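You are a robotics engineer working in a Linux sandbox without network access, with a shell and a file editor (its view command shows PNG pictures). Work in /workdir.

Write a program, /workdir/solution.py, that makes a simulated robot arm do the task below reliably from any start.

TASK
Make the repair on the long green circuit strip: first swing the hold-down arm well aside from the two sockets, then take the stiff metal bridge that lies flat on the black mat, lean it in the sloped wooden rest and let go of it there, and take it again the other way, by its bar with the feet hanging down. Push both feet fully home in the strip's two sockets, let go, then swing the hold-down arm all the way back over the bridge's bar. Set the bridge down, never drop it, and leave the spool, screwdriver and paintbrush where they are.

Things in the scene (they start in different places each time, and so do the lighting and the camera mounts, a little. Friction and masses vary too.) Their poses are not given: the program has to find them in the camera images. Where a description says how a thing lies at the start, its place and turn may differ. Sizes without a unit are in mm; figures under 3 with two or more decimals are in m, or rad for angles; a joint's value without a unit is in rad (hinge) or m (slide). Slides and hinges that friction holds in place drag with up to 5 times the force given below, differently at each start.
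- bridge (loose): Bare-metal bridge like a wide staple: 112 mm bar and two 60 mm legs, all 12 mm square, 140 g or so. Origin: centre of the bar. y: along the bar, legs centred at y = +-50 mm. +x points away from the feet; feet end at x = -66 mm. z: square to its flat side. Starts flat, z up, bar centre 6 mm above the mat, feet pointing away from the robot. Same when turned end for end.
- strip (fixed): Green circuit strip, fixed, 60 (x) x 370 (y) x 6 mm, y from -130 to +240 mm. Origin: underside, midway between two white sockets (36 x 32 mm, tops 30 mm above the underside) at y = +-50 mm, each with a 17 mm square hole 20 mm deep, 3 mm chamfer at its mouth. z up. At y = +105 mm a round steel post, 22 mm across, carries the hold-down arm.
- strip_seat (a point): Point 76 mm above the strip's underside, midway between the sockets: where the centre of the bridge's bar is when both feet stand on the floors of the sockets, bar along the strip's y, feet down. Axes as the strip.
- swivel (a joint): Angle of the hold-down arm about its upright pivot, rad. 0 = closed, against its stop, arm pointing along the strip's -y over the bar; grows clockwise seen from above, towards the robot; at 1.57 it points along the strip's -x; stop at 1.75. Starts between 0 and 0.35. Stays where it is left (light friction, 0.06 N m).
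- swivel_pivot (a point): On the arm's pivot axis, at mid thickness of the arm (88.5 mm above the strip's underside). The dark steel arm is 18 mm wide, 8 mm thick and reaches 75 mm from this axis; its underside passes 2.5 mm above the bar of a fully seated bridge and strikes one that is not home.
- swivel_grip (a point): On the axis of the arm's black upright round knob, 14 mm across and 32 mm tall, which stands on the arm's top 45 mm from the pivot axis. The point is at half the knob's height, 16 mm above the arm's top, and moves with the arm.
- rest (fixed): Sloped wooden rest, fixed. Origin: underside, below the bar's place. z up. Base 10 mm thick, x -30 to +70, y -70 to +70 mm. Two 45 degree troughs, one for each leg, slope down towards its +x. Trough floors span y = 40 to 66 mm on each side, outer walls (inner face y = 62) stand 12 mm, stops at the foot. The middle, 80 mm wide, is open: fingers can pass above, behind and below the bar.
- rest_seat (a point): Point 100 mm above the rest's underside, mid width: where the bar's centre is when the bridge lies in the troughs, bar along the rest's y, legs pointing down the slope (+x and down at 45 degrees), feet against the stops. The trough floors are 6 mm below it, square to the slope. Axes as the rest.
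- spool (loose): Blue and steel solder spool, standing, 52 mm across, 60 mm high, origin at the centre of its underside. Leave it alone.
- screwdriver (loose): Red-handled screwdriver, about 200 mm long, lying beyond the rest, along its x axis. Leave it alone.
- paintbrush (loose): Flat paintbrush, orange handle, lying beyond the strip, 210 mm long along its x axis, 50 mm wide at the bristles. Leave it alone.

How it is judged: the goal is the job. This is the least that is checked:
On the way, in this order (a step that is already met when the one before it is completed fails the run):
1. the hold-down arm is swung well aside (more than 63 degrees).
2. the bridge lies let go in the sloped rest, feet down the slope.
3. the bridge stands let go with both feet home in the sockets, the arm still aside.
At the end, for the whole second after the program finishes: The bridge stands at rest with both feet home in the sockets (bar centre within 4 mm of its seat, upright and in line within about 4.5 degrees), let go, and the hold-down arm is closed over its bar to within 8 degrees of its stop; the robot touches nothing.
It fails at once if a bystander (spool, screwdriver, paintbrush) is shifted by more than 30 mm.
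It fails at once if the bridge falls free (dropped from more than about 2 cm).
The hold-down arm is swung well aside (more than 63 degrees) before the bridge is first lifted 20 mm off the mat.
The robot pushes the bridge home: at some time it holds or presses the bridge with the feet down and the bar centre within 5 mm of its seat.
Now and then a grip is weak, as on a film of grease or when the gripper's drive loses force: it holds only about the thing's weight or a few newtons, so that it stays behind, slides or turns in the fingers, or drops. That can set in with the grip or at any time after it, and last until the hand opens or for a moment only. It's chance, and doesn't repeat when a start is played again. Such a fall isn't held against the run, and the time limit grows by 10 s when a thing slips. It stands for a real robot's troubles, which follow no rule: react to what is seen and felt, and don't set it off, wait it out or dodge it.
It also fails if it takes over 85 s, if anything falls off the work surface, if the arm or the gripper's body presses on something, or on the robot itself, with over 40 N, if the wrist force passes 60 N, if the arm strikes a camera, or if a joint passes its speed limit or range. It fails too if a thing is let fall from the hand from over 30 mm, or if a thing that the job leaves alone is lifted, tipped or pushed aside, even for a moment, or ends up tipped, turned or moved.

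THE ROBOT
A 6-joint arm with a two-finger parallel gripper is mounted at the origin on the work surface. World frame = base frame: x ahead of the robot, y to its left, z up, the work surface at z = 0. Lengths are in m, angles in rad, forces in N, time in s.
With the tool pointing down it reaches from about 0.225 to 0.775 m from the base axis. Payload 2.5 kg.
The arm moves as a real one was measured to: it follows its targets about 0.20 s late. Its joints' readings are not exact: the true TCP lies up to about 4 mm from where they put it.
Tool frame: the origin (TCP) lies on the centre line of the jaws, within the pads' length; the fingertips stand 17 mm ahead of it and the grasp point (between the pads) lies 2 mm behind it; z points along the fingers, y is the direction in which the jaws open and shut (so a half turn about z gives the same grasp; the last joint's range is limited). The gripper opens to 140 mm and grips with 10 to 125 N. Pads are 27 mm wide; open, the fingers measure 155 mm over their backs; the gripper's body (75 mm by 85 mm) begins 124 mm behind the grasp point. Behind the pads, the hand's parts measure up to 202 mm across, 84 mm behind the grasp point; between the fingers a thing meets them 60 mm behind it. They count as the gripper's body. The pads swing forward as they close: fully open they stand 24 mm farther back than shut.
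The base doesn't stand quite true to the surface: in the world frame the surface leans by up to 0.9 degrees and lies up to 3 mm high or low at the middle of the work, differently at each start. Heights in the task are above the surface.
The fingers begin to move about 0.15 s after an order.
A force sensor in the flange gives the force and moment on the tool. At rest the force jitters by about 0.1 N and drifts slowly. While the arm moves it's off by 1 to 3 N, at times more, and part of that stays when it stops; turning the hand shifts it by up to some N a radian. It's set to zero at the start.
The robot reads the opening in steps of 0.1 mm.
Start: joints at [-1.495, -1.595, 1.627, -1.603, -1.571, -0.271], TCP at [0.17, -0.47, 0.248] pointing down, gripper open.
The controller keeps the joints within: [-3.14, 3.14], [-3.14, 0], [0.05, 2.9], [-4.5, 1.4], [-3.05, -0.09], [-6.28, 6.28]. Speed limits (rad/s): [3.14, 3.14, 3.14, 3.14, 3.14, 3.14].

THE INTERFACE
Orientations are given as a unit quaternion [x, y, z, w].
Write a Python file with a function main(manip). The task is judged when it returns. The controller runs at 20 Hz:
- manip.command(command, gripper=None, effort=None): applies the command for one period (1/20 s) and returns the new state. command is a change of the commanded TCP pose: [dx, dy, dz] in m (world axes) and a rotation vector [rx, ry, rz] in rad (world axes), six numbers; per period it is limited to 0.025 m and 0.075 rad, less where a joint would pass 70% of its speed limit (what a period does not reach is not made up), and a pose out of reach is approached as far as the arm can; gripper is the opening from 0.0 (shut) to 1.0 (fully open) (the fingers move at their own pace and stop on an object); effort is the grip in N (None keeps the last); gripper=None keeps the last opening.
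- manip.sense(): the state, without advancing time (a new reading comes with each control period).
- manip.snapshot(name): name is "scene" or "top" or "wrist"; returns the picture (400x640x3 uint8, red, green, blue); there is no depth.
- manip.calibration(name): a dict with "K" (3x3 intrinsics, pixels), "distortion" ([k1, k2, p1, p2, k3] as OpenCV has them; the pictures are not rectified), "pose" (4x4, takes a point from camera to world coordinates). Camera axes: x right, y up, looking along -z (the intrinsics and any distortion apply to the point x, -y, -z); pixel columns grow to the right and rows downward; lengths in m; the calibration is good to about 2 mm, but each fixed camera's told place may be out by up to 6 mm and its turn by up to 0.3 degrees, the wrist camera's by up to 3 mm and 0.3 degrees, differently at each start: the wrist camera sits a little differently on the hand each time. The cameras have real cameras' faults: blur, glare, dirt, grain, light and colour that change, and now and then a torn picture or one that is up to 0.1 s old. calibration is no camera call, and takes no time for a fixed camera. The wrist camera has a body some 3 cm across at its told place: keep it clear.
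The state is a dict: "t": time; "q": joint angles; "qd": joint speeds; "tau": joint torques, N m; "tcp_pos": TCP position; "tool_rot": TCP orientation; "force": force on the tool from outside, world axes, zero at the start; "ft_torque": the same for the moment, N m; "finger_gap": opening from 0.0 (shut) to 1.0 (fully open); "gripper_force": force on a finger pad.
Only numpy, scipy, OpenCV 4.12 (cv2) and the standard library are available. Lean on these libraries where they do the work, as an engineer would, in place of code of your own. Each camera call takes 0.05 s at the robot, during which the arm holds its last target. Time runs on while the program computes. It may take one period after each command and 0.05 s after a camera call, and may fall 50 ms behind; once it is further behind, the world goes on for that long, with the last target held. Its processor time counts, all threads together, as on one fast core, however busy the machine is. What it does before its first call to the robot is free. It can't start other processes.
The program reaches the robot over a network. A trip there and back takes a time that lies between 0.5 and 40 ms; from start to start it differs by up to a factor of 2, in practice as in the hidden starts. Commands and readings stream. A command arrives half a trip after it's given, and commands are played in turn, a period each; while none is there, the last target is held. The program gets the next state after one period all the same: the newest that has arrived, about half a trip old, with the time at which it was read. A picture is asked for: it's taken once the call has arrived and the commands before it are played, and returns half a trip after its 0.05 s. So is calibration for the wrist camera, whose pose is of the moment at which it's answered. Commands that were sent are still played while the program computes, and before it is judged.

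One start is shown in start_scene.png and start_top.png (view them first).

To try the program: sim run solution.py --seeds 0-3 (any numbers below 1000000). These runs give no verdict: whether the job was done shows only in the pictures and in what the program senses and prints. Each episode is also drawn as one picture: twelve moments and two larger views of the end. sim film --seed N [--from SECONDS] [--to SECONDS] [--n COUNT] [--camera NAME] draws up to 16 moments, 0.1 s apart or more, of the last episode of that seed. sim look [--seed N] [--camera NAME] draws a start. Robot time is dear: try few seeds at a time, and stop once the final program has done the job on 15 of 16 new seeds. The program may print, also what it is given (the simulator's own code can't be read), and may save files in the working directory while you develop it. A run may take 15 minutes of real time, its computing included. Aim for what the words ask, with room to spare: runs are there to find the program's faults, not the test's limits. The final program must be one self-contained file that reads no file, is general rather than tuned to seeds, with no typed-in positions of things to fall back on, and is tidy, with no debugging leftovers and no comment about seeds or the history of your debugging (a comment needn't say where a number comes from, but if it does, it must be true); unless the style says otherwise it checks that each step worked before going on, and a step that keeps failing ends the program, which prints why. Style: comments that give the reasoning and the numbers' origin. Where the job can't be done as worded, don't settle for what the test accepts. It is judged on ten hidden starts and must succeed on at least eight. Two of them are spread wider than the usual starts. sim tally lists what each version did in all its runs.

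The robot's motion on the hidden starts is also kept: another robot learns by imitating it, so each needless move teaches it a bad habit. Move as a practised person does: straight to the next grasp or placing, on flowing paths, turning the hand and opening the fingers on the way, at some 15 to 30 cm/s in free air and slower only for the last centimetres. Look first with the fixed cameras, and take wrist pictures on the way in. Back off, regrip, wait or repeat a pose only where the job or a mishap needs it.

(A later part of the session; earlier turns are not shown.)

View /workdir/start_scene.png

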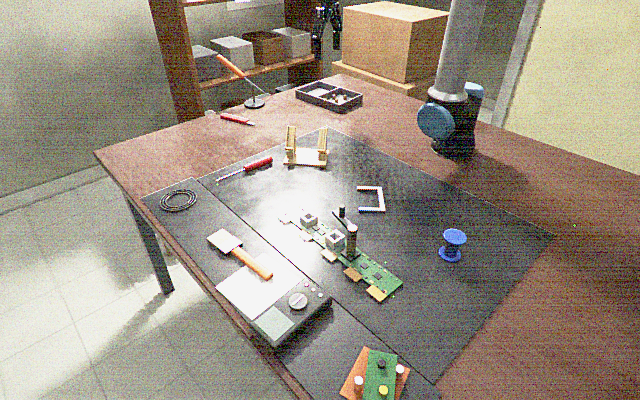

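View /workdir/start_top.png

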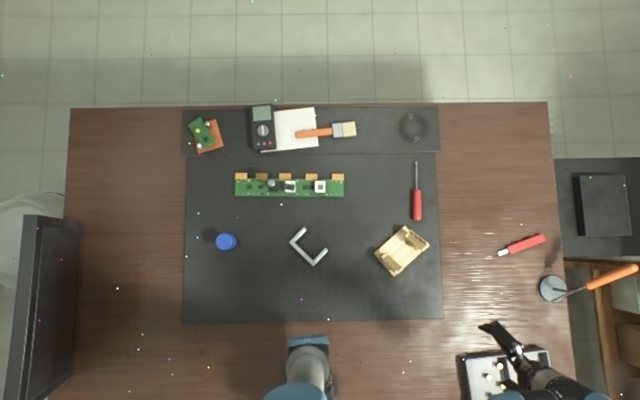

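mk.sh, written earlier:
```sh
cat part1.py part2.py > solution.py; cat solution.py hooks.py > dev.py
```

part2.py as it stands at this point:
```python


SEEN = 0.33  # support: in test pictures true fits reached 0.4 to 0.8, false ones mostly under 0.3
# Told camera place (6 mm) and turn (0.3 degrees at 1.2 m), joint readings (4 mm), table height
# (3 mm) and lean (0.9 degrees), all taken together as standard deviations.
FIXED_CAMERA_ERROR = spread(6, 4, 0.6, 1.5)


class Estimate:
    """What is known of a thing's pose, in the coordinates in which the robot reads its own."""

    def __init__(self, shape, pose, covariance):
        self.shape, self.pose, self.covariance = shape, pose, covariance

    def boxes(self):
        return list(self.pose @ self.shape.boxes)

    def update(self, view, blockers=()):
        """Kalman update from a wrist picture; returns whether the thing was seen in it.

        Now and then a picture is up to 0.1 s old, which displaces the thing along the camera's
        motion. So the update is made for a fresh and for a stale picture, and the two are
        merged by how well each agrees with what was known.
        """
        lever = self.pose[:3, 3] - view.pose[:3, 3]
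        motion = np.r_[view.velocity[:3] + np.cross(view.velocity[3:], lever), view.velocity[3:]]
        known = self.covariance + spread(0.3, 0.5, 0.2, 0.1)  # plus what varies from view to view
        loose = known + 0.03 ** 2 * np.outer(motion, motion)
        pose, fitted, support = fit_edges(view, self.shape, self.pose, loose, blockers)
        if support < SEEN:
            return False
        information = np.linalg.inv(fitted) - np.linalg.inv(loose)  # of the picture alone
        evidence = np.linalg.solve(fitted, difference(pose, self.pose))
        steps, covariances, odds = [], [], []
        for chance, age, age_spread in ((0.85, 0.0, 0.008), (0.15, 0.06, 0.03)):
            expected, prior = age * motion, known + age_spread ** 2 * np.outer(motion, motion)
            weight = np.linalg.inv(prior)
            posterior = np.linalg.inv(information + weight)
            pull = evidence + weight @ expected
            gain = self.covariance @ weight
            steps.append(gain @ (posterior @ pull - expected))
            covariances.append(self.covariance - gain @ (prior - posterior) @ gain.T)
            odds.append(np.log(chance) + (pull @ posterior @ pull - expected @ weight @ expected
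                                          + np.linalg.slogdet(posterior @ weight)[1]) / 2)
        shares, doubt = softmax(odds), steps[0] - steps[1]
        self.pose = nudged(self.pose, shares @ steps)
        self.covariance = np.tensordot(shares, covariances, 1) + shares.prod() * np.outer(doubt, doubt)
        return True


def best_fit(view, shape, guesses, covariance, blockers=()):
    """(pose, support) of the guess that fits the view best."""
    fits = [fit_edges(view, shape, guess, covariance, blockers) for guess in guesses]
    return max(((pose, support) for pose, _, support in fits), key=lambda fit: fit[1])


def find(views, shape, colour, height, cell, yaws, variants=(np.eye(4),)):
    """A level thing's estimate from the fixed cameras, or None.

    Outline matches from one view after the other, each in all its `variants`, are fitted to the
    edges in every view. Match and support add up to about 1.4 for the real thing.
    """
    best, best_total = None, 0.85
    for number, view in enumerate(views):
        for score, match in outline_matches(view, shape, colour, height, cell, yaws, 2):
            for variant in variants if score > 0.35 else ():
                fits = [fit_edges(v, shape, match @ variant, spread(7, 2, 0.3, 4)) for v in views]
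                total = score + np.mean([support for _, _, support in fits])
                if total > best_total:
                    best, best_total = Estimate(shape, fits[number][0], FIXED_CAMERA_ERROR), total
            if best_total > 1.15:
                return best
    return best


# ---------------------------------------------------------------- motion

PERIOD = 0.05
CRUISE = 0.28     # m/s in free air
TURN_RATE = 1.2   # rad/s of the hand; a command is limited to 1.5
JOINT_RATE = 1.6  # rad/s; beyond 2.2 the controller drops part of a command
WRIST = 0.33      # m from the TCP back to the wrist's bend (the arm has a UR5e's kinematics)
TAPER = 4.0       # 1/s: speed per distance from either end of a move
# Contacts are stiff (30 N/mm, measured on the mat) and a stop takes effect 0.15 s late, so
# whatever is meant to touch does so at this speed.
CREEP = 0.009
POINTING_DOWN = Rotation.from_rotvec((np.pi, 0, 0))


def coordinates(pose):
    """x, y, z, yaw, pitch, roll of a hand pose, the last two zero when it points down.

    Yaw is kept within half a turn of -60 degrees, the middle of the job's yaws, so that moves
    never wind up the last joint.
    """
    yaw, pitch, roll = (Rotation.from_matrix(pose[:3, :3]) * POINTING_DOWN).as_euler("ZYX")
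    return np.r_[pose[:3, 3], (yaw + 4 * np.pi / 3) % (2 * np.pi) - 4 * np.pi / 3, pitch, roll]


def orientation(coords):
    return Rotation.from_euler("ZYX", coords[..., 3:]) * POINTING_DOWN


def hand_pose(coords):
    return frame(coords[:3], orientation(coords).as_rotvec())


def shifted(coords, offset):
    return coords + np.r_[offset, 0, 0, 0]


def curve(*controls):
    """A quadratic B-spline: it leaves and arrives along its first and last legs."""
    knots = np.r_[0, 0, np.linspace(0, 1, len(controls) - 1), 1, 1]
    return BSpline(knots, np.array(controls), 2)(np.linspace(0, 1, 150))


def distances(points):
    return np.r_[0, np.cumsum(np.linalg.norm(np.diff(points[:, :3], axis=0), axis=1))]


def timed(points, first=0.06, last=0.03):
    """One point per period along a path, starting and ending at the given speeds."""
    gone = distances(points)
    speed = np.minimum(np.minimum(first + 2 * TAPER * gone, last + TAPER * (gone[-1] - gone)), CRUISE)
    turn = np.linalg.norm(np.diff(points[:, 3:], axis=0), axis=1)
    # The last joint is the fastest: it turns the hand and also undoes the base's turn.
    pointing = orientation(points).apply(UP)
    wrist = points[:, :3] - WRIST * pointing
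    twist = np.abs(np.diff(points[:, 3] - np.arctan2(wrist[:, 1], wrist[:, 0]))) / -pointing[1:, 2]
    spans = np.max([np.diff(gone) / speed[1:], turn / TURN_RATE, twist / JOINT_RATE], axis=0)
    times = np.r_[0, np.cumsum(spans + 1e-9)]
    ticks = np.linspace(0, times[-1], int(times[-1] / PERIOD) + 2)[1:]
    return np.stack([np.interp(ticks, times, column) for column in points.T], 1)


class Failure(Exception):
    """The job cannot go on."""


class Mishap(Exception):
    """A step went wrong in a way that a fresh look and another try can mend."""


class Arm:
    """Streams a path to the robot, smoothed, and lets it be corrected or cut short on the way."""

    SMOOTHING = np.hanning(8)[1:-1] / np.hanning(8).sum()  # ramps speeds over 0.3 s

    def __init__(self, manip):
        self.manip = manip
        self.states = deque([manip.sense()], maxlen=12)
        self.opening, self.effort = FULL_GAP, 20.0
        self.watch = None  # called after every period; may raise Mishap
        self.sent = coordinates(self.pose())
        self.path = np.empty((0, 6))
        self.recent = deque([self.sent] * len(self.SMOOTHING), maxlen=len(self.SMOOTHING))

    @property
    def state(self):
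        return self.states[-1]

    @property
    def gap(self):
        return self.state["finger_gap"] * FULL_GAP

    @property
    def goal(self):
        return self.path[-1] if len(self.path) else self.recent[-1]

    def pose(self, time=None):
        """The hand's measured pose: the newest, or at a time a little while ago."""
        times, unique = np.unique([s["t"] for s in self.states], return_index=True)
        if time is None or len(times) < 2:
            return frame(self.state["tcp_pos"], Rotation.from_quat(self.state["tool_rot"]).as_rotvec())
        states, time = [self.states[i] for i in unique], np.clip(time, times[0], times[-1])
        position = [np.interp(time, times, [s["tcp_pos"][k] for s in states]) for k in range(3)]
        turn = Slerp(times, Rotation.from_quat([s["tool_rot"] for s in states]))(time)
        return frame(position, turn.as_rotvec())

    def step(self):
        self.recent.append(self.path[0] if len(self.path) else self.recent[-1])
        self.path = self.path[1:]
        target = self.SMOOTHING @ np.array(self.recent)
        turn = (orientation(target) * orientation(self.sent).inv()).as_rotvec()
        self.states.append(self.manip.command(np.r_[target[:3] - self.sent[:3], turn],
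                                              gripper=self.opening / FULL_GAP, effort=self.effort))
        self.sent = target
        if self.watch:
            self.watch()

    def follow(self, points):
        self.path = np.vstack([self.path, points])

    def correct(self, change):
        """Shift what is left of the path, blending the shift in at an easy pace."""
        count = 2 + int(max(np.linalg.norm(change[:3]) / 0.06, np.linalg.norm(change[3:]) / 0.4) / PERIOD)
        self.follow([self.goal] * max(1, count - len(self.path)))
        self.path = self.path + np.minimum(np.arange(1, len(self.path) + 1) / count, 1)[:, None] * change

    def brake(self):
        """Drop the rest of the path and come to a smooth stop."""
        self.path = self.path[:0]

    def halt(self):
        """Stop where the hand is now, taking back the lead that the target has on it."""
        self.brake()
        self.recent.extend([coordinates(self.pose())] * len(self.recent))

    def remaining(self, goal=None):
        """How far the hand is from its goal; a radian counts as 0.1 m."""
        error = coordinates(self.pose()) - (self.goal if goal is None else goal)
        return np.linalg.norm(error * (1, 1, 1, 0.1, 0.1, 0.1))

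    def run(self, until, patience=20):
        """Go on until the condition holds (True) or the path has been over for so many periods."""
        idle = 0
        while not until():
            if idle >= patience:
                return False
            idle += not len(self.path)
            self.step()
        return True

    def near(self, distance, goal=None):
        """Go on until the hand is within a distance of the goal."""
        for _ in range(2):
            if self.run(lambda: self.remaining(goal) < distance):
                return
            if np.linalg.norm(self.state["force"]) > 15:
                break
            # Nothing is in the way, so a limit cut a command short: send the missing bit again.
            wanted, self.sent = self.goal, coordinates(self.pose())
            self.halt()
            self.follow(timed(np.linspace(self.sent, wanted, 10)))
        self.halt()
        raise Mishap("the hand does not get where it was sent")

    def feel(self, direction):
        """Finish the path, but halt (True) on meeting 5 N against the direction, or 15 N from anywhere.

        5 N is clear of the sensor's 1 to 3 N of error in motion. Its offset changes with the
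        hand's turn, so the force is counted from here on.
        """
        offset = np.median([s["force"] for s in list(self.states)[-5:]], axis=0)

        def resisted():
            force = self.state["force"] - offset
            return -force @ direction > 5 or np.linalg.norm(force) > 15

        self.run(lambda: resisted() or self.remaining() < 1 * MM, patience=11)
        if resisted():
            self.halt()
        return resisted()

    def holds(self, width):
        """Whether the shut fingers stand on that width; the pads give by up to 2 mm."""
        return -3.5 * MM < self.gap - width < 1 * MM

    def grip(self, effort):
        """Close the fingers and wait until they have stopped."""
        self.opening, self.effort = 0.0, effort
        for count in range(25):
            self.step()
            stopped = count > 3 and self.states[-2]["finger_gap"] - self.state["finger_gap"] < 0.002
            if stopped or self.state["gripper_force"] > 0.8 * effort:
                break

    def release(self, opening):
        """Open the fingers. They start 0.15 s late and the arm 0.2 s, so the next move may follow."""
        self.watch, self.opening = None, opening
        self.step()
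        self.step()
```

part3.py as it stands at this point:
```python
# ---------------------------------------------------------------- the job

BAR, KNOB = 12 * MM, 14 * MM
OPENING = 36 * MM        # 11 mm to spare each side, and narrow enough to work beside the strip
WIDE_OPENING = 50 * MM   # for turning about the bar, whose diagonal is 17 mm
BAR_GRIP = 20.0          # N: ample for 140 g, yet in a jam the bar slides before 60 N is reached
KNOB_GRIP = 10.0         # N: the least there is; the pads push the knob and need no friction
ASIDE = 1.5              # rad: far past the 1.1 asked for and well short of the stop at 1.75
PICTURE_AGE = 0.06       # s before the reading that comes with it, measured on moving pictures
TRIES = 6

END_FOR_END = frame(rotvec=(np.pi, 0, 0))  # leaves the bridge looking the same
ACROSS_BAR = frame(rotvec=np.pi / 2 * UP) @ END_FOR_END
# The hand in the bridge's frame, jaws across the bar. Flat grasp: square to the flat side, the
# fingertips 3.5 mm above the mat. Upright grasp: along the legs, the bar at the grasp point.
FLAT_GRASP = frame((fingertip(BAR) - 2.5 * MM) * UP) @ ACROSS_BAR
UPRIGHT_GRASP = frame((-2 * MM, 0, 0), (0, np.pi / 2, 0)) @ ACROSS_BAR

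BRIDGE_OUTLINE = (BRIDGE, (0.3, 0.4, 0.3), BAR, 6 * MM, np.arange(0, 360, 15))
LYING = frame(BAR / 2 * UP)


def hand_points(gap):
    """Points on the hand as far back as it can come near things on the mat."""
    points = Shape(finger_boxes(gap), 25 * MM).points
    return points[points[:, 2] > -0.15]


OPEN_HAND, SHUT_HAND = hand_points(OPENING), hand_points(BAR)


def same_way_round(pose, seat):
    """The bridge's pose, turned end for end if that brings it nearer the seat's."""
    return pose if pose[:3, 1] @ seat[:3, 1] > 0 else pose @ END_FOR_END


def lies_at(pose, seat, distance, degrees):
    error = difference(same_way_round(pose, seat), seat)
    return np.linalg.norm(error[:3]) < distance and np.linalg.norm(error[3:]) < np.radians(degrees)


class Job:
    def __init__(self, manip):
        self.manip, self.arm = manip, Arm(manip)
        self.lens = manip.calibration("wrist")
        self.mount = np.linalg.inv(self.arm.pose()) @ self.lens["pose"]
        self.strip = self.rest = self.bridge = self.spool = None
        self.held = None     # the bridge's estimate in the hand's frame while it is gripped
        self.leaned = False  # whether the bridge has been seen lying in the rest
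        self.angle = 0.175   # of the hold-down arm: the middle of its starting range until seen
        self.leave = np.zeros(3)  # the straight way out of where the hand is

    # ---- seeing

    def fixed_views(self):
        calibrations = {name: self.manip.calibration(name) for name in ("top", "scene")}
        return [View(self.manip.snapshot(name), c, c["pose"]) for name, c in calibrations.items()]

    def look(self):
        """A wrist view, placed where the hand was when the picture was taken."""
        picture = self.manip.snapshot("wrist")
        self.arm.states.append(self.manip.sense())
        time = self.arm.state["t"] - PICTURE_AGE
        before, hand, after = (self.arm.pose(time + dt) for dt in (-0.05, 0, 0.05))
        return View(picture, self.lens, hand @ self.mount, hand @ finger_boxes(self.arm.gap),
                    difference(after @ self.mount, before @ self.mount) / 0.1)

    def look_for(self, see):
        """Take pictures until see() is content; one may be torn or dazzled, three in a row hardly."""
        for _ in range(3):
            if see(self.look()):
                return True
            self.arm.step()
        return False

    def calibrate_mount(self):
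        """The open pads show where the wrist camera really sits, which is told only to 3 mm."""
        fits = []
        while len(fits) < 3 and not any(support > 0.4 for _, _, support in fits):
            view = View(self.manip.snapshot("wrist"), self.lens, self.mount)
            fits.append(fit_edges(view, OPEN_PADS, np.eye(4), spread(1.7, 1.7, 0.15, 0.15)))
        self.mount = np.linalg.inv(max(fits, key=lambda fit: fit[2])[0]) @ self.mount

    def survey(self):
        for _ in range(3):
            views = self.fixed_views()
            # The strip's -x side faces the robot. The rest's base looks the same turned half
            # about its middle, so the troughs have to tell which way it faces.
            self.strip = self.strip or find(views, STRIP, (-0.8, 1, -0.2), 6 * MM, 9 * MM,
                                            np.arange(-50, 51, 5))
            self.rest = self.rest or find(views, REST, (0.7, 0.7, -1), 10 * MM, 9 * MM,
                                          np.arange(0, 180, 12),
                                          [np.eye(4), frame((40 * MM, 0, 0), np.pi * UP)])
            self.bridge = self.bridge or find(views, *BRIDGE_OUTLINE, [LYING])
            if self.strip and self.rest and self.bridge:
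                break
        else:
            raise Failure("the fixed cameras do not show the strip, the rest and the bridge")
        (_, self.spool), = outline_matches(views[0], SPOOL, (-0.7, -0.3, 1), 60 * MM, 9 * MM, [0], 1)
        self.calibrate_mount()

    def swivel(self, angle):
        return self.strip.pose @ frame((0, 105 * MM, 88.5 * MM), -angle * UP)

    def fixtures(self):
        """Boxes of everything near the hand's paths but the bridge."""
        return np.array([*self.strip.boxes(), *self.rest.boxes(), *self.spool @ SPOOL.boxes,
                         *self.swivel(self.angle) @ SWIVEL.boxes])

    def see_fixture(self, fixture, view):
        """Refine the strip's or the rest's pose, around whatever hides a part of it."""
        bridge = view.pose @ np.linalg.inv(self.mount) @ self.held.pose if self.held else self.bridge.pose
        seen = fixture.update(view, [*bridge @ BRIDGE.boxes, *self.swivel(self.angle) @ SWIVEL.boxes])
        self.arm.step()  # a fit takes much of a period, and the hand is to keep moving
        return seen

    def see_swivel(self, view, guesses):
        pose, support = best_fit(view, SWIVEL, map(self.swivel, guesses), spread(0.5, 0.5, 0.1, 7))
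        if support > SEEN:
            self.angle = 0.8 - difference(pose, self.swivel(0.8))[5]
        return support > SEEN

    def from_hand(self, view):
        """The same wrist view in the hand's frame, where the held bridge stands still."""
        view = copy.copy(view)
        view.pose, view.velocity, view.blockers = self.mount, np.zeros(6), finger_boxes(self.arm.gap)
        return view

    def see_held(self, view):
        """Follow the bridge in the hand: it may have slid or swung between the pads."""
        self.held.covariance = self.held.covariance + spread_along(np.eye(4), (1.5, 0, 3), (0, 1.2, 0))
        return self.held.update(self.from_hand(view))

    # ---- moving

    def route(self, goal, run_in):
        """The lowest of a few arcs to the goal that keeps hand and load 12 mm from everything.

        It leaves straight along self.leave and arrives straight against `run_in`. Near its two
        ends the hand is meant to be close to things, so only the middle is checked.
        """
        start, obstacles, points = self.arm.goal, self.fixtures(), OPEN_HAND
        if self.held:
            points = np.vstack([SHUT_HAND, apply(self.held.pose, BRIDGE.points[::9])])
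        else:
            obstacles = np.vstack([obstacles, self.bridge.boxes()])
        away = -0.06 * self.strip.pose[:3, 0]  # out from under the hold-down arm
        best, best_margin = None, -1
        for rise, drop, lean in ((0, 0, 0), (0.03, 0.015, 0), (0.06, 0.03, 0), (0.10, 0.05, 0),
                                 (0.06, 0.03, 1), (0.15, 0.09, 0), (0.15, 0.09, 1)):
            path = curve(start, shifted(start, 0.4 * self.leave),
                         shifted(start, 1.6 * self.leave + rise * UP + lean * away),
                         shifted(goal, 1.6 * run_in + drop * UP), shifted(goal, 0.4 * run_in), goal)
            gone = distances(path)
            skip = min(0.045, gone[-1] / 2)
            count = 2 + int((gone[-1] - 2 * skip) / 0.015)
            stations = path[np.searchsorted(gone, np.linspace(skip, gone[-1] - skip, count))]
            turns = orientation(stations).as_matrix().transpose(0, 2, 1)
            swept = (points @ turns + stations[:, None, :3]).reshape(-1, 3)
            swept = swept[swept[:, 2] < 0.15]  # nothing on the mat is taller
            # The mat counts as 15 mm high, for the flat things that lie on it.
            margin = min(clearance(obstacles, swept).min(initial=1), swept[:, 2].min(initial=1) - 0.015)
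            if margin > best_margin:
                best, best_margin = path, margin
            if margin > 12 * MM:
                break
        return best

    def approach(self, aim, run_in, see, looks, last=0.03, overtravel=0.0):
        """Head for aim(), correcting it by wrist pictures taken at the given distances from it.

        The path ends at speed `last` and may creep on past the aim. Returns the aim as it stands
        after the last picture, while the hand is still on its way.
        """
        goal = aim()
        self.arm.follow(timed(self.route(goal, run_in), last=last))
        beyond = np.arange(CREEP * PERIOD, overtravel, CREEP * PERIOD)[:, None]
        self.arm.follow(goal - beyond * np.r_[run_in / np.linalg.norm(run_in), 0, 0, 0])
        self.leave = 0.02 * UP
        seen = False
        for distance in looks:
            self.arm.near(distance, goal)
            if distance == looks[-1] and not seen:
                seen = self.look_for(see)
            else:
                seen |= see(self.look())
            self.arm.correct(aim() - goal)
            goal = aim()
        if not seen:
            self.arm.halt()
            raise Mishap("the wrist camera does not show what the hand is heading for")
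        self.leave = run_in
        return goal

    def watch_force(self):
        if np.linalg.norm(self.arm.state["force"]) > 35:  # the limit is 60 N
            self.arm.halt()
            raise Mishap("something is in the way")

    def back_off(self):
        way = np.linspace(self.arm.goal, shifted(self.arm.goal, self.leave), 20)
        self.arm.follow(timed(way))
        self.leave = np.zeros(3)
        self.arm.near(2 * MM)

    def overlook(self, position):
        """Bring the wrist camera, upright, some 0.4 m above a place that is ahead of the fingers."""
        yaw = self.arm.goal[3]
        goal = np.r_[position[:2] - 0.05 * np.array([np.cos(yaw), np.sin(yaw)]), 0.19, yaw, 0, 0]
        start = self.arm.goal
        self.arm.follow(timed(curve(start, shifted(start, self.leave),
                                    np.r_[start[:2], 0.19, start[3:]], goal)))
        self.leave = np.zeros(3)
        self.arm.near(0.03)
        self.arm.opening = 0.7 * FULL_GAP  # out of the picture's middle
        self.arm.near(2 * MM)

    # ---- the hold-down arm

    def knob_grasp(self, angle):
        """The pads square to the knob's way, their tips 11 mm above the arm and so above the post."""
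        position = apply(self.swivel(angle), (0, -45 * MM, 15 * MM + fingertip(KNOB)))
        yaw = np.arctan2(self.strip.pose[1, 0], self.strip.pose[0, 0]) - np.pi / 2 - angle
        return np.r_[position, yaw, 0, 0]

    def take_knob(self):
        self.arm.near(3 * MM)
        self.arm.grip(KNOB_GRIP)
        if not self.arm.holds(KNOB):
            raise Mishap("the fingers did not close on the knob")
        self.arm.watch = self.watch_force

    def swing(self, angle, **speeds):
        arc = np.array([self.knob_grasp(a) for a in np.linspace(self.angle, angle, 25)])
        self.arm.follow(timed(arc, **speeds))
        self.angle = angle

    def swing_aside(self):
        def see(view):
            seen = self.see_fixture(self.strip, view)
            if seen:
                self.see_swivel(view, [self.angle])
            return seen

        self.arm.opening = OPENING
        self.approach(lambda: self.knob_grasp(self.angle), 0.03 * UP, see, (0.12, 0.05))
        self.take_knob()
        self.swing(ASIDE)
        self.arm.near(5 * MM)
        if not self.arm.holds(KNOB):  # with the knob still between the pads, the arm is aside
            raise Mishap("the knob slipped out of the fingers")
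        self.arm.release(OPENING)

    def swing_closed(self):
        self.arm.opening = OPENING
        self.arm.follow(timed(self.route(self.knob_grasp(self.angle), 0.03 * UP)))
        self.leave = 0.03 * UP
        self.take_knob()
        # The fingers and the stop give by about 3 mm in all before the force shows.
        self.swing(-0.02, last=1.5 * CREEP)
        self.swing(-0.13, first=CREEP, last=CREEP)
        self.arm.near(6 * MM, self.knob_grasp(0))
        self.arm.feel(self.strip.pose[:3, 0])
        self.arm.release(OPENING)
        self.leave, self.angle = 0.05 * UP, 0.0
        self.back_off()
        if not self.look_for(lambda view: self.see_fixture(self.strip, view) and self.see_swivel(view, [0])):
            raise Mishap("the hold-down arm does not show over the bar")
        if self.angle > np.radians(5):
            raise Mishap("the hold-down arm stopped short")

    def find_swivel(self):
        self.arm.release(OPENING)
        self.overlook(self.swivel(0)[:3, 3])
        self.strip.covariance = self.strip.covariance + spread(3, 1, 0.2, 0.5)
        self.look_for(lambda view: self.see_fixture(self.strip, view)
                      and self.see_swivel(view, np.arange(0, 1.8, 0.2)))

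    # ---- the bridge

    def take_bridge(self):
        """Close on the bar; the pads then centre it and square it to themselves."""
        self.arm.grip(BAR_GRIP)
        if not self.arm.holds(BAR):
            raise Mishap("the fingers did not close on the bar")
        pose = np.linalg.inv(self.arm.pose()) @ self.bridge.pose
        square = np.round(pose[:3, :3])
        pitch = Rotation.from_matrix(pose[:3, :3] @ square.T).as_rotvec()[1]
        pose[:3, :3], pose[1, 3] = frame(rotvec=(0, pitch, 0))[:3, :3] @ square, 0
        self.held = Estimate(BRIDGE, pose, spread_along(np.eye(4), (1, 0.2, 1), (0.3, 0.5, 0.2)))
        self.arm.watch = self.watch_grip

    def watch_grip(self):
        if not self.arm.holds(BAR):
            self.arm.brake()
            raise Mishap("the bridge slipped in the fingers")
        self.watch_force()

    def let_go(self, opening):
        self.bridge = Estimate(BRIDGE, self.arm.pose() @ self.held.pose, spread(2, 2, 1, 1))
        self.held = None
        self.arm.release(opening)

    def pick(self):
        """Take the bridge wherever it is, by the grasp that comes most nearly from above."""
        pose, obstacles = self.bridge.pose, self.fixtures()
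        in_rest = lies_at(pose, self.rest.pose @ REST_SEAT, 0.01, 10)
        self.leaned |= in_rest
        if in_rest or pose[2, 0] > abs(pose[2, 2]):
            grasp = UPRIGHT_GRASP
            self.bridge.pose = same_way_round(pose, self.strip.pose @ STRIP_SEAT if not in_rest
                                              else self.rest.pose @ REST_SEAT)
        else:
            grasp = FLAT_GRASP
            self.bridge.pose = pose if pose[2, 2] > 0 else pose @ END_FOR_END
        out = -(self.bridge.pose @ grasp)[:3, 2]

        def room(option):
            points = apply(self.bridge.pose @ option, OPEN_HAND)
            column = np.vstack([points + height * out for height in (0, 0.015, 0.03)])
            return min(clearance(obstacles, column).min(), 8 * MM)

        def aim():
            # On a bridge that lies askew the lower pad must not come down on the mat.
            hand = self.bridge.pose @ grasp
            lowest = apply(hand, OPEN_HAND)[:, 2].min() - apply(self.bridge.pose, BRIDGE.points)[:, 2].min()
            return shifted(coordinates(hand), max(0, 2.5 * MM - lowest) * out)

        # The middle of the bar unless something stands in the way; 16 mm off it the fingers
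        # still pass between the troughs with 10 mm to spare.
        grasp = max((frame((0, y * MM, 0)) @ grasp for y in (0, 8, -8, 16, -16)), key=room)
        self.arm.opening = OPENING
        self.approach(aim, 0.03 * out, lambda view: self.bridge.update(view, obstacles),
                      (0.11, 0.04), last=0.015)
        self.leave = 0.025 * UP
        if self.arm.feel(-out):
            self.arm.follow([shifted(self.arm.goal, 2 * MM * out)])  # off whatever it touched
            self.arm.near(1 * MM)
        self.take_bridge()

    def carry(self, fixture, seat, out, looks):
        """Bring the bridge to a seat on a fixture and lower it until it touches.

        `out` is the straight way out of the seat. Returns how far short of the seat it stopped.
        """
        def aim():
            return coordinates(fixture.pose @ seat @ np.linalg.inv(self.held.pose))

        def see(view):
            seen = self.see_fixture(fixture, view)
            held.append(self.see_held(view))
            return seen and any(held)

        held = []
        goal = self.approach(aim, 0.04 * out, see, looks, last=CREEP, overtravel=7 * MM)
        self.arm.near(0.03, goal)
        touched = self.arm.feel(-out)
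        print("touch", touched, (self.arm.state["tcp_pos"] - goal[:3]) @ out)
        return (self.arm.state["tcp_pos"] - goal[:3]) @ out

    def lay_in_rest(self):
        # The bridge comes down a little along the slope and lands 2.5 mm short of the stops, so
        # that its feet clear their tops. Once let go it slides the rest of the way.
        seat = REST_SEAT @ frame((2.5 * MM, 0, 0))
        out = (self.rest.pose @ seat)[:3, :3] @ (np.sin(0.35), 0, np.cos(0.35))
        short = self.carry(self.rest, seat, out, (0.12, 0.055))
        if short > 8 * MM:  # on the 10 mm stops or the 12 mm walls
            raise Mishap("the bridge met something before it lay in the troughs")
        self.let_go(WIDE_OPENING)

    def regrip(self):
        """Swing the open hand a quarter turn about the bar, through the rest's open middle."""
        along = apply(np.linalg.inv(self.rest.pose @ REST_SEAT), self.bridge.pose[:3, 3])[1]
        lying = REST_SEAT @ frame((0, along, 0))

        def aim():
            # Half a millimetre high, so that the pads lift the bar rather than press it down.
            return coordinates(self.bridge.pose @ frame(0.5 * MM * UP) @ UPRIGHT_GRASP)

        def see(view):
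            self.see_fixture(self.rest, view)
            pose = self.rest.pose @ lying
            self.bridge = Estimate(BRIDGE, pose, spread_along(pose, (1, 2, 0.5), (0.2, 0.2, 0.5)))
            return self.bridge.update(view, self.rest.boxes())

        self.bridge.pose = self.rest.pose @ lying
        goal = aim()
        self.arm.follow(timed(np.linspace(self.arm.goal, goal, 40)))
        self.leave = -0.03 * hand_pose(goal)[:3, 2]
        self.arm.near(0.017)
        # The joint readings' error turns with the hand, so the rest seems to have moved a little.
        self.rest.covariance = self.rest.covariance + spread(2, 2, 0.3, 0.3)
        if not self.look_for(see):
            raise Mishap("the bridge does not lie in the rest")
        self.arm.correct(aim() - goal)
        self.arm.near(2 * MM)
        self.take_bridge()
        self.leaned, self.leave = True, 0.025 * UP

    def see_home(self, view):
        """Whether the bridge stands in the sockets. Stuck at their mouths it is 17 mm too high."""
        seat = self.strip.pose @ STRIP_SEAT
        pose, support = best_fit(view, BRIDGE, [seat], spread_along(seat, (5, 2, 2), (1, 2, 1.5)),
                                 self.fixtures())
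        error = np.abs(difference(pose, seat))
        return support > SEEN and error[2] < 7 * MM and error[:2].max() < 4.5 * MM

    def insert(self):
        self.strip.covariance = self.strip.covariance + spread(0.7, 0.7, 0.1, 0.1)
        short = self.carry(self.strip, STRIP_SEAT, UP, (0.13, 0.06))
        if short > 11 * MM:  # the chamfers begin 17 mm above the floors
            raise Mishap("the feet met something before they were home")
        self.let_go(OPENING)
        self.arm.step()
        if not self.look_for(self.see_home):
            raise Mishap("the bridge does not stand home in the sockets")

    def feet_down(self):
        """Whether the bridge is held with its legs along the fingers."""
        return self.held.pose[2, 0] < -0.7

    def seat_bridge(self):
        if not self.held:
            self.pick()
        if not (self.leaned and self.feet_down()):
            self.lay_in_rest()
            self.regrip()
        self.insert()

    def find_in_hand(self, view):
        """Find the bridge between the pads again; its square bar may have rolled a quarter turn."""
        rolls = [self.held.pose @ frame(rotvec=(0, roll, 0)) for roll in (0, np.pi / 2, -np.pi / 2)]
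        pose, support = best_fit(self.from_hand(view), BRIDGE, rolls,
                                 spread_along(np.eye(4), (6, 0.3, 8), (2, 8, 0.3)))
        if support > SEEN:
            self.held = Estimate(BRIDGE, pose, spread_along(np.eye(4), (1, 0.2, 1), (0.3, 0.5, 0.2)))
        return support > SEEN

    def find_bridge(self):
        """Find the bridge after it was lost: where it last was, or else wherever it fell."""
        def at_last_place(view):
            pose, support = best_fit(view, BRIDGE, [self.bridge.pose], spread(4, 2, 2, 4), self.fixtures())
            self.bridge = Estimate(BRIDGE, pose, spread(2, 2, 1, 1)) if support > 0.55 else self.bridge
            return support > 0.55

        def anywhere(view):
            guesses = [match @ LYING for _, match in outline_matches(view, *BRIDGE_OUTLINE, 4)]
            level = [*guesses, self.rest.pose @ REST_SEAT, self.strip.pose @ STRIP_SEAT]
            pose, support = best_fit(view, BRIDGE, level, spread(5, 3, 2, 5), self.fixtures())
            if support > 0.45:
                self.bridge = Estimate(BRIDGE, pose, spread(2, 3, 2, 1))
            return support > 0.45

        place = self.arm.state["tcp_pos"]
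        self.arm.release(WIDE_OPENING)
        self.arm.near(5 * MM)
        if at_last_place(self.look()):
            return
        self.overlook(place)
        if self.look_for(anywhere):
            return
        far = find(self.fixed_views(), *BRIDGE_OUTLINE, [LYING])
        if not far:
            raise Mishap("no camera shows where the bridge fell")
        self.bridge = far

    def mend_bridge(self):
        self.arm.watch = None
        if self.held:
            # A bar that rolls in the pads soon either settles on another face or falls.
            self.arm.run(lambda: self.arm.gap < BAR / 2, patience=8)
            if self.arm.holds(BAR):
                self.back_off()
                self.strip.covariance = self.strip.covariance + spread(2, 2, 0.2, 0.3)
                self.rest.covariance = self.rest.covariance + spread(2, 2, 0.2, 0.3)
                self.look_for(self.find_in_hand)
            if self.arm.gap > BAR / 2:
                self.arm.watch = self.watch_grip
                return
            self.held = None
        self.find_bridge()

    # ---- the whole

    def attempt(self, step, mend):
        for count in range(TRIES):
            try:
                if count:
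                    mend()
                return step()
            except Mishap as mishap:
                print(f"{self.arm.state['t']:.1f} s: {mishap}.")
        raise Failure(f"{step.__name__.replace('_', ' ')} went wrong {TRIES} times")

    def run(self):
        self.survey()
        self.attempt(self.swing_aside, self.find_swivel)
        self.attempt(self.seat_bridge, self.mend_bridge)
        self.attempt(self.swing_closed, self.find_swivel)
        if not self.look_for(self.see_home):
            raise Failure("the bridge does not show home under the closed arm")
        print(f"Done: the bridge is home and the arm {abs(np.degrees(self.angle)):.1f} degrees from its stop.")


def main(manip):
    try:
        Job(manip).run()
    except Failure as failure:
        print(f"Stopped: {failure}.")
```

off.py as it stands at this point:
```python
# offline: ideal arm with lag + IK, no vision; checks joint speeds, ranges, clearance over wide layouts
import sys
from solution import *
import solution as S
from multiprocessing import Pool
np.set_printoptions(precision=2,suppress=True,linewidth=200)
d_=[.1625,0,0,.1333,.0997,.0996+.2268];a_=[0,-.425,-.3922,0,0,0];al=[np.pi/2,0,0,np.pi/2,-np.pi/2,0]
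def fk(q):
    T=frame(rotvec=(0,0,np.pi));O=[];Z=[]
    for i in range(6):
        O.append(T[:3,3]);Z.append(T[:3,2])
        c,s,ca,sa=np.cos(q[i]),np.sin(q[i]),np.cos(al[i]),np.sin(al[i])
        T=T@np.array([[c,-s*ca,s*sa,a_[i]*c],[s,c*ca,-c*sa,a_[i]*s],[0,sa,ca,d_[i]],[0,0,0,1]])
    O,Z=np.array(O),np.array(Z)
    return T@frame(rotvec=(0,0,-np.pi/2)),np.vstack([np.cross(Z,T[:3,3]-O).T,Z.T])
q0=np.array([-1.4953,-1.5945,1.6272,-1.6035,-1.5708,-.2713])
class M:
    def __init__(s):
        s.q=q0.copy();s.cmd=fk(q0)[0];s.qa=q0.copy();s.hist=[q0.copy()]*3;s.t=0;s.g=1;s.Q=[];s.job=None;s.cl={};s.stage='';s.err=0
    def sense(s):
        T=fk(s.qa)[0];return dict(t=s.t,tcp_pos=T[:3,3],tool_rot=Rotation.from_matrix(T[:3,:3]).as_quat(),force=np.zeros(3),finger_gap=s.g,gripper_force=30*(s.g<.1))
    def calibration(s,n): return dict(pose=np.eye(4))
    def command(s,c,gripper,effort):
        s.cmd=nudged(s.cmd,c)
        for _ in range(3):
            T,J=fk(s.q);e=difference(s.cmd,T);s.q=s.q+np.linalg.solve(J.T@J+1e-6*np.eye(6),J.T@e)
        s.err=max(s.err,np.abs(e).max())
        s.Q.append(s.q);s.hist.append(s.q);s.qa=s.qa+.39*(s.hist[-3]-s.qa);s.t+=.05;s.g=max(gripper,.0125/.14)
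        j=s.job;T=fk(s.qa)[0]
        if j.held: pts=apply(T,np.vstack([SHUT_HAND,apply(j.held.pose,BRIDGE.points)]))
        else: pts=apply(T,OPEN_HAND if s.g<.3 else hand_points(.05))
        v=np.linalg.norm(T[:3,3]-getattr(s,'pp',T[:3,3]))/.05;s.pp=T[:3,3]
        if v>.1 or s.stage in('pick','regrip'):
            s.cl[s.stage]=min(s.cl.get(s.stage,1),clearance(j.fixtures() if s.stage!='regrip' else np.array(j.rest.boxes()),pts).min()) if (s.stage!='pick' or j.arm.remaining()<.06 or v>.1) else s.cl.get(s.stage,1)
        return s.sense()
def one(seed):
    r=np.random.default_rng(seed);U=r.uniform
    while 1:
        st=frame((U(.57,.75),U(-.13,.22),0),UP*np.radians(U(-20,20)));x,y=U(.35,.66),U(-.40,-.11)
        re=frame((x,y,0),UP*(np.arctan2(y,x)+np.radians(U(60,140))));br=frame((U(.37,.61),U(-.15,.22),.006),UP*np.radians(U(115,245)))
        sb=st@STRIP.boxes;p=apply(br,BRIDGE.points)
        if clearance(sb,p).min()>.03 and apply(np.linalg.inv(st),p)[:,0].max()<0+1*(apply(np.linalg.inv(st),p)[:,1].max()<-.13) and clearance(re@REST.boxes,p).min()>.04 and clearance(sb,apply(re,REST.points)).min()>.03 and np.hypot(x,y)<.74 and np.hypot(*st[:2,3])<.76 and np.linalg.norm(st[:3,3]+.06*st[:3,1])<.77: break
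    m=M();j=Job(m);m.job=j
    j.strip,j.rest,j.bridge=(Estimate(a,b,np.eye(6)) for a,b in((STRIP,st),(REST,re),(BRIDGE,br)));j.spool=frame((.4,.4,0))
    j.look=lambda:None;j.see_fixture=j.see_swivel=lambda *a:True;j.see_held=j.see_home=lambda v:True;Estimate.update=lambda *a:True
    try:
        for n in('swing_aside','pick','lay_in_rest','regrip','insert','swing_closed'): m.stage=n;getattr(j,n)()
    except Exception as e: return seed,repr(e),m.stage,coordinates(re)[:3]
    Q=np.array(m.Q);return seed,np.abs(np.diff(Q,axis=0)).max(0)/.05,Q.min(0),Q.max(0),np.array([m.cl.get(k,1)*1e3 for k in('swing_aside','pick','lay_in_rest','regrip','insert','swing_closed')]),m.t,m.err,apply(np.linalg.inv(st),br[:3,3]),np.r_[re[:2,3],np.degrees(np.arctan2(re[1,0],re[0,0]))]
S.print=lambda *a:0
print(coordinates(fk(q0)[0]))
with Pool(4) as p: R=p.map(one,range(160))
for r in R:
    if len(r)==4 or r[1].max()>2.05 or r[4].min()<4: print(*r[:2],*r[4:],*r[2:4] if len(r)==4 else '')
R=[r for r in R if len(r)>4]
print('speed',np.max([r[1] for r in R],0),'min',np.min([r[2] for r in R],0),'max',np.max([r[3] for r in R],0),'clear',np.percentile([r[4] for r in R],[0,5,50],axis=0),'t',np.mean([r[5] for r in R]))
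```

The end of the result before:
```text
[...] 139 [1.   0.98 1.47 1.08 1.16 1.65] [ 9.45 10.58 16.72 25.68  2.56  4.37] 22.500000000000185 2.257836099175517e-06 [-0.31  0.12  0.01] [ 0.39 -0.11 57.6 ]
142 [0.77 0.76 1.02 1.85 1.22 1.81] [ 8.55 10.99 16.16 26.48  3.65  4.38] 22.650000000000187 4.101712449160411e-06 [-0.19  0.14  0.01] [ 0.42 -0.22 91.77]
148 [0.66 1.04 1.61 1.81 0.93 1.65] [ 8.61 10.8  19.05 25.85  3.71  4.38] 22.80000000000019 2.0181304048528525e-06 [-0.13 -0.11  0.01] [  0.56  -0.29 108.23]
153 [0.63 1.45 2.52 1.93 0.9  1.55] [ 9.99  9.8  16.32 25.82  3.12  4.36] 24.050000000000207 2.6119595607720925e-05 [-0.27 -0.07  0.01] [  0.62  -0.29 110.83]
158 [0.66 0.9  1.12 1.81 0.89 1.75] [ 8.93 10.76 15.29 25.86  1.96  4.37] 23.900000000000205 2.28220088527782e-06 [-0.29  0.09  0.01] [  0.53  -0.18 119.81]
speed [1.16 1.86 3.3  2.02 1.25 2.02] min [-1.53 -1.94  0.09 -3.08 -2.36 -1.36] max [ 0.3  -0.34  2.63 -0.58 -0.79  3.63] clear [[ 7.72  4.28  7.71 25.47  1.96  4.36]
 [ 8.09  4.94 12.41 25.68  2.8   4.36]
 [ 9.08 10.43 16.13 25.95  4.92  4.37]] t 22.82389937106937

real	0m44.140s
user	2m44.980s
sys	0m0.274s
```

```bash
cd /workdir; python3 - <<'E'
s=open('part2.py').read()
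s=s.replace("\nWRIST = 0.33      # m from the TCP back to the wrist's bend (the arm has a UR5e's kinematics)","").replace("JOINT_RATE = 1.6 ","JOINT_RATE = 1.8 ")
a=s.index("def timed(");b=s.index("class Failure")
s=s[:a]+'''def joint_angles(points):
    """Joint angles along a path, up to constant offsets.

    The lengths are a UR5e's with a 227 mm tool, which reproduce the stated start pose.
    """
    x, y, z = orientation(points).as_matrix().transpose(2, 0, 1)
    wrist = points[:, :3] - 0.3264 * z
    base = np.arctan2(wrist[:, 1], wrist[:, 0]) - np.arcsin(np.minimum(0.1333 / np.hypot(*wrist.T[:2]), 1))
    ahead = np.c_[np.cos(base), np.sin(base), 0 * base]
    side = np.cross(UP, ahead)
    link = np.cross(z, side)
    link /= np.linalg.norm(link, axis=1, keepdims=True)
    forearm_end = wrist - 0.0997 * link - 0.1625 * UP
    reach, height = (forearm_end * ahead).sum(1), forearm_end[:, 2]
    upper, fore = 0.425, 0.3922
    elbow = np.arccos(np.clip((reach ** 2 + height ** 2 - upper ** 2 - fore ** 2) / (2 * upper * fore), -1, 1))
    shoulder = -np.arctan2(height, reach) - np.arctan2(fore * np.sin(elbow), upper + fore * np.cos(elbow))
    bend = -np.arctan2(link[:, 2], (link * ahead).sum(1)) - shoulder - elbow
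    twist = np.unwrap(np.arctan2((x * link).sum(1), (y * link).sum(1)))
    return np.c_[base, shoulder, elbow, bend, np.arccos((z * side).sum(1)), twist]


def timed(points, first=0.06, last=0.03, slow=0.0):
    """One point per period along a path that starts and ends at the given speeds.

    Over its last `slow` metres it keeps to 4.5 cm/s.
    """
    gone = distances(points)
    left = gone[-1] - gone
    limits = [first + 2 * TAPER * gone, last + TAPER * left, 0.045 + TAPER * np.maximum(left - slow, 0)]
    speed = np.minimum(np.min(limits, axis=0), CRUISE)
    spans = [np.diff(gone) / speed[1:],
             np.linalg.norm(np.diff(points[:, 3:], axis=0), axis=1) / TURN_RATE,
             np.abs(np.diff(joint_angles(points), axis=0)).max(1) / JOINT_RATE]
    times = np.r_[0, np.cumsum(np.max(spans, axis=0) + 1e-9)]
    ticks = np.linspace(0, times[-1], int(times[-1] / PERIOD) + 2)[1:]
    return np.stack([np.interp(ticks, times, column) for column in points.T], 1)


'''+s[b:]
open('part2.py','w').write(s)
s=open('part3.py').read()
s=s.replace("see, looks, last=0.03, overtravel=0.0):","see, looks, overtravel=0.0, **speeds):").replace("timed(self.route(goal, run_in), last=last)","timed(self.route(goal, run_in), **speeds)").replace("The path ends at speed `last` and may creep on past the aim. Returns the aim as it stands\n        after the last picture, while the hand is still on its way.","The path may creep on past the aim. Returns the aim as it stands after the last picture,\n        while the hand is still on its way.")
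s=s.replace("last=CREEP, overtravel=7 * MM)","overtravel=7 * MM, last=CREEP, slow=0.022)")
s=s.replace('''    def pick(self):''','''    def upright_grasp(self):
        """The upright grasp, leaned towards the robot if the elbow would be nearly straight.

        A lean about the jaws' axis leaves the pads flat on the bar.
        """
        for lean in (0, 0.15, 0.3):
            grasp = UPRIGHT_GRASP @ frame(rotvec=(0, lean, 0))
            if joint_angles(coordinates(self.bridge.pose @ grasp)[None])[0, 2] > 0.55:
                break
        return grasp

    def pick(self):''')
s=s.replace('''            grasp = UPRIGHT_GRASP
            self.bridge.pose = same_way_round(pose, self.strip.pose @ STRIP_SEAT if not in_rest
                                              else self.rest.pose @ REST_SEAT)
''','''            seat = self.rest.pose @ REST_SEAT if in_rest else self.strip.pose @ STRIP_SEAT
            self.bridge.pose = same_way_round(pose, seat)
            grasp = self.upright_grasp()
''')
s=s.replace("frame(0.5 * MM * UP) @ UPRIGHT_GRASP)","frame(0.5 * MM * UP) @ grasp)").replace('''        self.bridge.pose = self.rest.pose @ lying
        goal = aim()''','''        self.bridge.pose = self.rest.pose @ lying
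        grasp = self.upright_grasp()
        goal = aim()''')
open('part3.py','w').write(s)
s=open('off.py').read()
s=s.replace("        return s.sense()\ndef","        if s.stage=='insert' and j.held:\n            f=apply(np.linalg.inv(j.strip.pose)@T@j.held.pose,[(-.066,.05,0),(-.066,-.05,0)])\n            if f[:,2].min()<.031 and np.abs(f[:,0]).max()<.03 and abs(f[:,1].sum())<.05: s.mouth=max(getattr(s,'mouth',0),np.abs(f[:,:2]-[(0,.05*np.sign(f[0,1])),(0,.05*np.sign(f[1,1]))]).max())\n        return s.sense()\ndef").replace("m.t,m.err,","m.t,m.mouth*1e3,").replace("'t',np.mean","'mouth',np.max([r[6] for r in R]),'t',np.mean")
s=s.replace("print(coordinates(fk(q0)[0]))","qq=q0+np.array([[0]*6,[.3,.2,-.4,.1,.3,.5]]);print(joint_angles(np.array([coordinates(fk(q)[0]) for q in qq]))-qq)")
open('off.py','w').write(s)
E
sh mk.sh; OPENBLAS_NUM_THREADS=1 python3 off.py
```

```text
[[ 0.   -0.    0.    1.57  3.14  1.57]
 [-0.   -0.    0.    1.57  2.54  1.57]]
1 [0.84 0.78 1.17 1.65 1.19 1.79] [ 9.98  4.56 26.95 26.32  3.6   4.37] 23.700000000000202 0.30290995290149086 [-0.06 -0.27  0.01] [ 0.42 -0.21 97.16]
8 [0.82 0.89 1.14 1.72 1.14 1.81] [ 9.55 10.91 26.37 26.19  4.    4.37] 22.80000000000019 0.20234346449729546 [-0.18 -0.04  0.01] [ 0.41 -0.34 84.94]
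24 [0.81 0.67 0.93 1.29 1.17 1.8 ] [ 8.63 10.99 27.81 25.71  3.97  4.39] 22.20000000000018 0.11688422466763157 [-0.24  0.21  0.01] [ 0.49 -0.19 68.12]
39 [0.76 0.77 0.94 1.51 1.18 1.79] [10.22  8.06 27.33 26.29  3.13  4.37] 23.4500000000002 0.28201057408969166 [-0.21 -0.18  0.01] [ 0.44 -0.23 95.76]
40 [0.83 0.86 1.12 1.68 1.11 1.79] [ 8.23  7.57 29.83 26.1   2.54  4.38] 23.100000000000193 0.30118865391975186 [-0.25 -0.07  0.01] [  0.37  -0.2  105.33]
41 [0.6  1.05 1.59 1.74 0.87 1.75] [ 8.22 10.93 27.97 25.84  2.59  4.39] 23.5500000000002 0.21597632651380178 [-0.18  0.34  0.01] [  0.52  -0.37 102.55]
45 [0.68 1.04 1.59 1.72 0.89 1.8 ] [ 8.48 10.96 28.12 25.85  3.28  4.38] 23.5500000000002 0.18590099488864642 [-0.19  0.11  0.01] [  0.57  -0.25 113.9 ]
46 [0.72 0.86 1.38 1.36 1.17 1.81] [ 9.04 10.95 27.52 25.98  3.13  4.37] 22.10000000000018 0.12301181411779856 [-0.25  0.2   0.01] [ 0.54 -0.13 53.41]
52 [0.78 0.86 1.04 1.76 0.94 1.79] [ 9.92  9.5  26.17 25.92  3.15  4.37] 23.400000000000198 0.2973497244204218 [-0.18 -0.04  0.01] [ 0.4  -0.32 97.76]
62 [0.78 0.84 1.02 1.74 1.04 1.81] [ 8.74 10.96 27.36 25.97  2.81  4.38] 23.5500000000002 0.16434291613864893 [-0.17  0.08  0.01] [  0.44  -0.2  109.72]
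67 [0.84 0.73 1.   1.28 1.18 1.8 ] [ 8.85 10.14 33.15 25.72  3.85  4.38] 21.950000000000177 0.2224836939185988 [-0.2   0.07  0.01] [ 0.44 -0.23 67.37]
68 [0.72 0.79 1.02 1.53 1.2  1.78] [ 9.13  7.61 29.95 26.48  3.55  4.37] 23.200000000000195 0.24268965280271199 [-0.27 -0.09  0.01] [  0.54  -0.12 103.29]
72 [0.88 0.86 1.24 1.17 1.22 1.8 ] [ 7.77 10.98 30.22 25.85  2.53  4.4 ] 22.05000000000018 0.31822533525319563 [-0.28  0.19  0.01] [ 0.39 -0.18 79.73]
86 [0.62 0.87 1.02 1.8  0.94 1.79] [ 9.5  10.96 16.06 25.89  2.37  4.37] 23.6500000000002 0.23878735421483527 [-0.15  0.23  0.01] [  0.46  -0.29 104.35]
87 [0.84 0.81 1.23 1.66 1.23 1.71] [ 8.47  5.22 27.8  26.44  3.73  4.37] 24.25000000000021 0.26320402945137167 [-0.23 -0.16  0.01] [ 0.35 -0.24 90.29]
91 [0.8  0.83 0.9  1.75 1.09 1.8 ] [ 8.93  9.03 26.22 26.06  2.92  4.37] 23.250000000000195 0.26064050466501065 [-0.18  0.03  0.01] [  0.44  -0.16 112.66]
92 [0.74 0.96 1.36 1.69 1.06 1.8 ] [ 9.    8.63 28.09 25.99  3.87  4.38] 22.500000000000185 0.18708725338620336 [-0.29 -0.08  0.01] [ 0.45 -0.39 87.97]
100 [0.99 0.88 1.32 1.14 1.25 1.81] [ 9.64 10.99 27.77 25.74  2.39  4.37] 23.5500000000002 0.15997245022173953 [-0.17  0.08  0.01] [ 0.36 -0.12 89.78]
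101 [0.69 0.95 1.42 1.63 0.97 1.78] [ 8.15 10.2  27.59 25.87  3.1   4.39] 23.100000000000193 0.2317065644392574 [-0.16  0.02  0.01] [  0.53  -0.31 103.28]
105 [0.79 0.77 0.86 1.35 1.22 1.79] [ 8.88  9.08 21.31 26.26  3.52  4.38] 22.500000000000185 0.20621518453270427 [-0.14  0.1   0.01] [ 0.46 -0.2  85.03]
120 [0.61 0.66 0.94 1.35 1.2  1.77] [ 9.08 10.71 28.5  26.28  2.89  4.38] 22.95000000000019 0.15623941793137253 [-0.24  0.06  0.01] [ 0.55 -0.23 82.2 ]
121 [0.64 0.79 1.05 1.73 1.14 1.8 ] [ 8.2   9.88 34.29 26.2   2.77  4.39] 22.500000000000185 0.1375400052370837 [-0.2   0.06  0.01] [  0.53  -0.23 100.18]
122 [0.63 1.01 1.57 1.72 1.06 1.79] [ 8.14 10.91 27.56 25.97  3.23  4.39] 22.400000000000183 0.24428975920359752 [-0.24  0.08  0.01] [ 0.55 -0.36 94.19]
124 [0.69 0.98 1.47 1.76 0.94 1.78] [ 8.19  9.75 26.75 25.86  3.18  4.38] 23.350000000000197 0.25712721127580523 [-0.31  0.02  0.01] [  0.58  -0.21 115.28]
130 [0.75 0.63 1.   1.24 1.19 1.78] [ 9.24 10.69 27.17 25.81  2.64  4.38] 22.300000000000182 0.1706787933840252 [-0.3   0.1   0.01] [ 0.48 -0.18 75.64]
139 [1.   0.96 1.44 1.21 1.16 1.81] [ 9.45 10.58 27.98 25.68  2.51  4.37] 22.85000000000019 0.1769106959941293 [-0.31  0.12  0.01] [ 0.39 -0.11 57.6 ]
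142 [0.87 0.82 1.   1.73 1.22 1.81] [ 8.55 10.99 26.46 26.48  3.74  4.38] 22.95000000000019 0.1559178389630292 [-0.19  0.14  0.01] [ 0.42 -0.22 91.77]
148 [0.71 1.06 1.64 1.77 0.93 1.8 ] [ 8.61 10.8  28.99 25.85  3.7   4.38] 23.100000000000193 0.1939920583558588 [-0.13 -0.11  0.01] [  0.56  -0.29 108.23]
153 [0.72 1.05 1.77 1.71 0.94 1.79] [ 9.99  9.8  27.81 25.19  3.58  4.36] 24.35000000000021 0.28652958570964115 [-0.27 -0.07  0.01] [  0.62  -0.29 110.83]
158 [0.66 0.91 1.14 1.76 0.86 1.81] [ 8.93 10.76 26.29 25.9   1.99  4.37] 24.150000000000208 0.17710576435404218 [-0.29  0.09  0.01] [  0.53  -0.18 119.81]
speed [1.25 1.17 1.78 1.8  1.25 1.81] min [-1.53 -1.95  0.46 -3.08 -2.36 -1.36] max [ 0.3  -0.56  2.63 -0.81 -0.79  3.63] clear [[ 7.72  4.28  7.33 22.96  1.99  4.36]
 [ 8.09  4.94 21.3  25.46  2.76  4.36]
 [ 9.08 10.45 27.8  25.95  4.89  4.37]] mouth 0.3634528294909206 t 23.201250000000194
```

```bash
cd /workdir; python3 - <<'E'
s=open('part3.py').read()
s=s.replace("self.leaned, self.leave = True, 0.025 * UP","self.leaned, self.leave = True, OUT_OF_REST")
s=s.replace("0.03 * UP, see, (0.12, 0.05))","OFF_KNOB, see, (0.12, 0.055))").replace("self.route(self.knob_grasp(self.angle), 0.03 * UP)","self.route(self.knob_grasp(self.angle), OFF_KNOB)").replace("        self.leave = 0.03 * UP\n        self.take_knob()","        self.leave = OFF_KNOB\n        self.take_knob()")
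s=s.replace("        self.leave = 0.025 * UP\n        if self.arm.feel(-out)","        self.leave = 0.025 * UP if grasp_is_flat else OUT_OF_REST\n        if self.arm.feel(-out)".replace("0.025 * UP if grasp_is_flat else OUT_OF_REST","OUT_OF_REST if upright else 0.025 * UP"))
s=s.replace("        if in_rest or pose[2, 0] > abs(pose[2, 2]):","        upright = in_rest or pose[2, 0] > abs(pose[2, 2])\n        if upright:")
s=s.replace("TRIES = 6\n","OFF_KNOB = 0.04 * UP     # straight stretch: the knob reaches 21 mm up between the pads\nOUT_OF_REST = 0.04 * UP  # straight stretch: the walls end 17 mm above the legs' undersides\nTRIES = 6\n")
open('part3.py','w').write(s)
E
sh mk.sh; OPENBLAS_NUM_THREADS=1 python3 off.py | tail -4; sim run dev.py --seeds 4-8
```

```text
 [-0.   -0.    0.    1.57  2.54  1.57]]
speed [1.25 1.17 1.79 1.8  1.25 1.81] min [-1.53 -1.95  0.46 -3.08 -2.36 -1.36] max [ 0.3  -0.56  2.63 -0.78 -0.79  3.63] clear [[ 9.39  8.7   7.46 22.96  5.26  4.36]
 [ 9.64  9.48 21.3  25.46  5.41  4.36]
 [10.21 10.63 27.8  25.95  5.64  4.37]] mouth 0.3514802749674875 t 23.361875000000197
seed 4: ran (25.25 s, 0.28 s of it while the program computed)
  peaks (forces smoothed over 0.04 s; joint_speed as a share of its limit): {'wrist_N': 24.63, 'joint_speed': 0.57}
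  printed:
    touch True -0.0007985801788766494
    touch True 0.0012382826250071366
    Done: the bridge is home and the arm 0.9 degrees from its stop.
    data/r_2151014.pkl survey@0.0 swing_aside@0.5 pick@6.1 lay_in_rest@9.2 regrip@12.3 insert@14.7 swing_closed@18.0
seed 5: ran (27.26 s, 0.24 s of it while the program computed)
  peaks (forces smoothed over 0.04 s; joint_speed as a share of its limit): {'wrist_N': 28.16, 'joint_speed': 0.42}
  printed:
    touch True -2.5779605395421987e-05
    touch True 0.003940771943696769
    Stopped: the bridge does not show home under the closed arm.
    data/r_2151052.pkl survey@0.0 swing_aside@0.5 pick@6.6 lay_in_rest@9.5 regrip@13.2 insert@15.8 swing_closed@19.5
seed 6: ran (26.67 s, 0.28 s of it while the program computed)
  peaks (forces smoothed over 0.04 s; joint_speed as a share of its limit): {'wrist_N': 21.59, 'joint_speed': 0.56}
  printed:
    touch True 0.0003986362722397273
    touch True 0.0011103446593917765
    Done: the bridge is home and the arm 1.2 degrees from its stop.
    data/r_2151059.pkl survey@0.0 swing_aside@0.6 pick@6.9 lay_in_rest@10.3 regrip@13.8 insert@16.0 swing_closed@19.3
seed 7: ran (31.35 s, 0.27 s of it while the program computed)
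  peaks (forces smoothed over 0.04 s; joint_speed as a share of its limit): {'wrist_N': 20.49, 'joint_speed': 0.56}
  printed:
    10.2 s: the bridge slipped in the fingers.
    touch True -0.005108587731870603
    touch True 0.0009911319923876921
    Done: the bridge is home and the arm 0.3 degrees from its stop.
    data/r_2151153.pkl survey@0.0 swing_aside@0.6 pick@6.7 lay_in_rest@9.7 mend_bridge@10.2 pick@10.7 lay_in_rest@13.1 regrip@17.8 insert@20.3 swing_closed@24.1
seed 8: ran (27.15 s, 0.25 s of it while the program computed)
  peaks (forces smoothed over 0.04 s; joint_speed as a share of its limit): {'wrist_N': 23.8, 'joint_speed': 0.48}
  printed:
    touch True -0.001581951378657634
    touch True 0.0013034873693499455
    Done: the bridge is home and the arm 1.2 degrees from its stop.
    data/r_2151468.pkl survey@0.0 swing_aside@0.5 pick@6.8 lay_in_rest@9.9 regrip@13.4 insert@16.0 swing_closed@19.8
seed 4 drawn, picture: /workdir/pics/film_14_4.png
seed 5 drawn, picture: /workdir/pics/film_14_5.png
seed 6 drawn, picture: /workdir/pics/film_14_6.png
seed 7 drawn, picture: /workdir/pics/film_14_7.png
seed 8 drawn, picture: /workdir/pics/film_14_8.png
5 run
```

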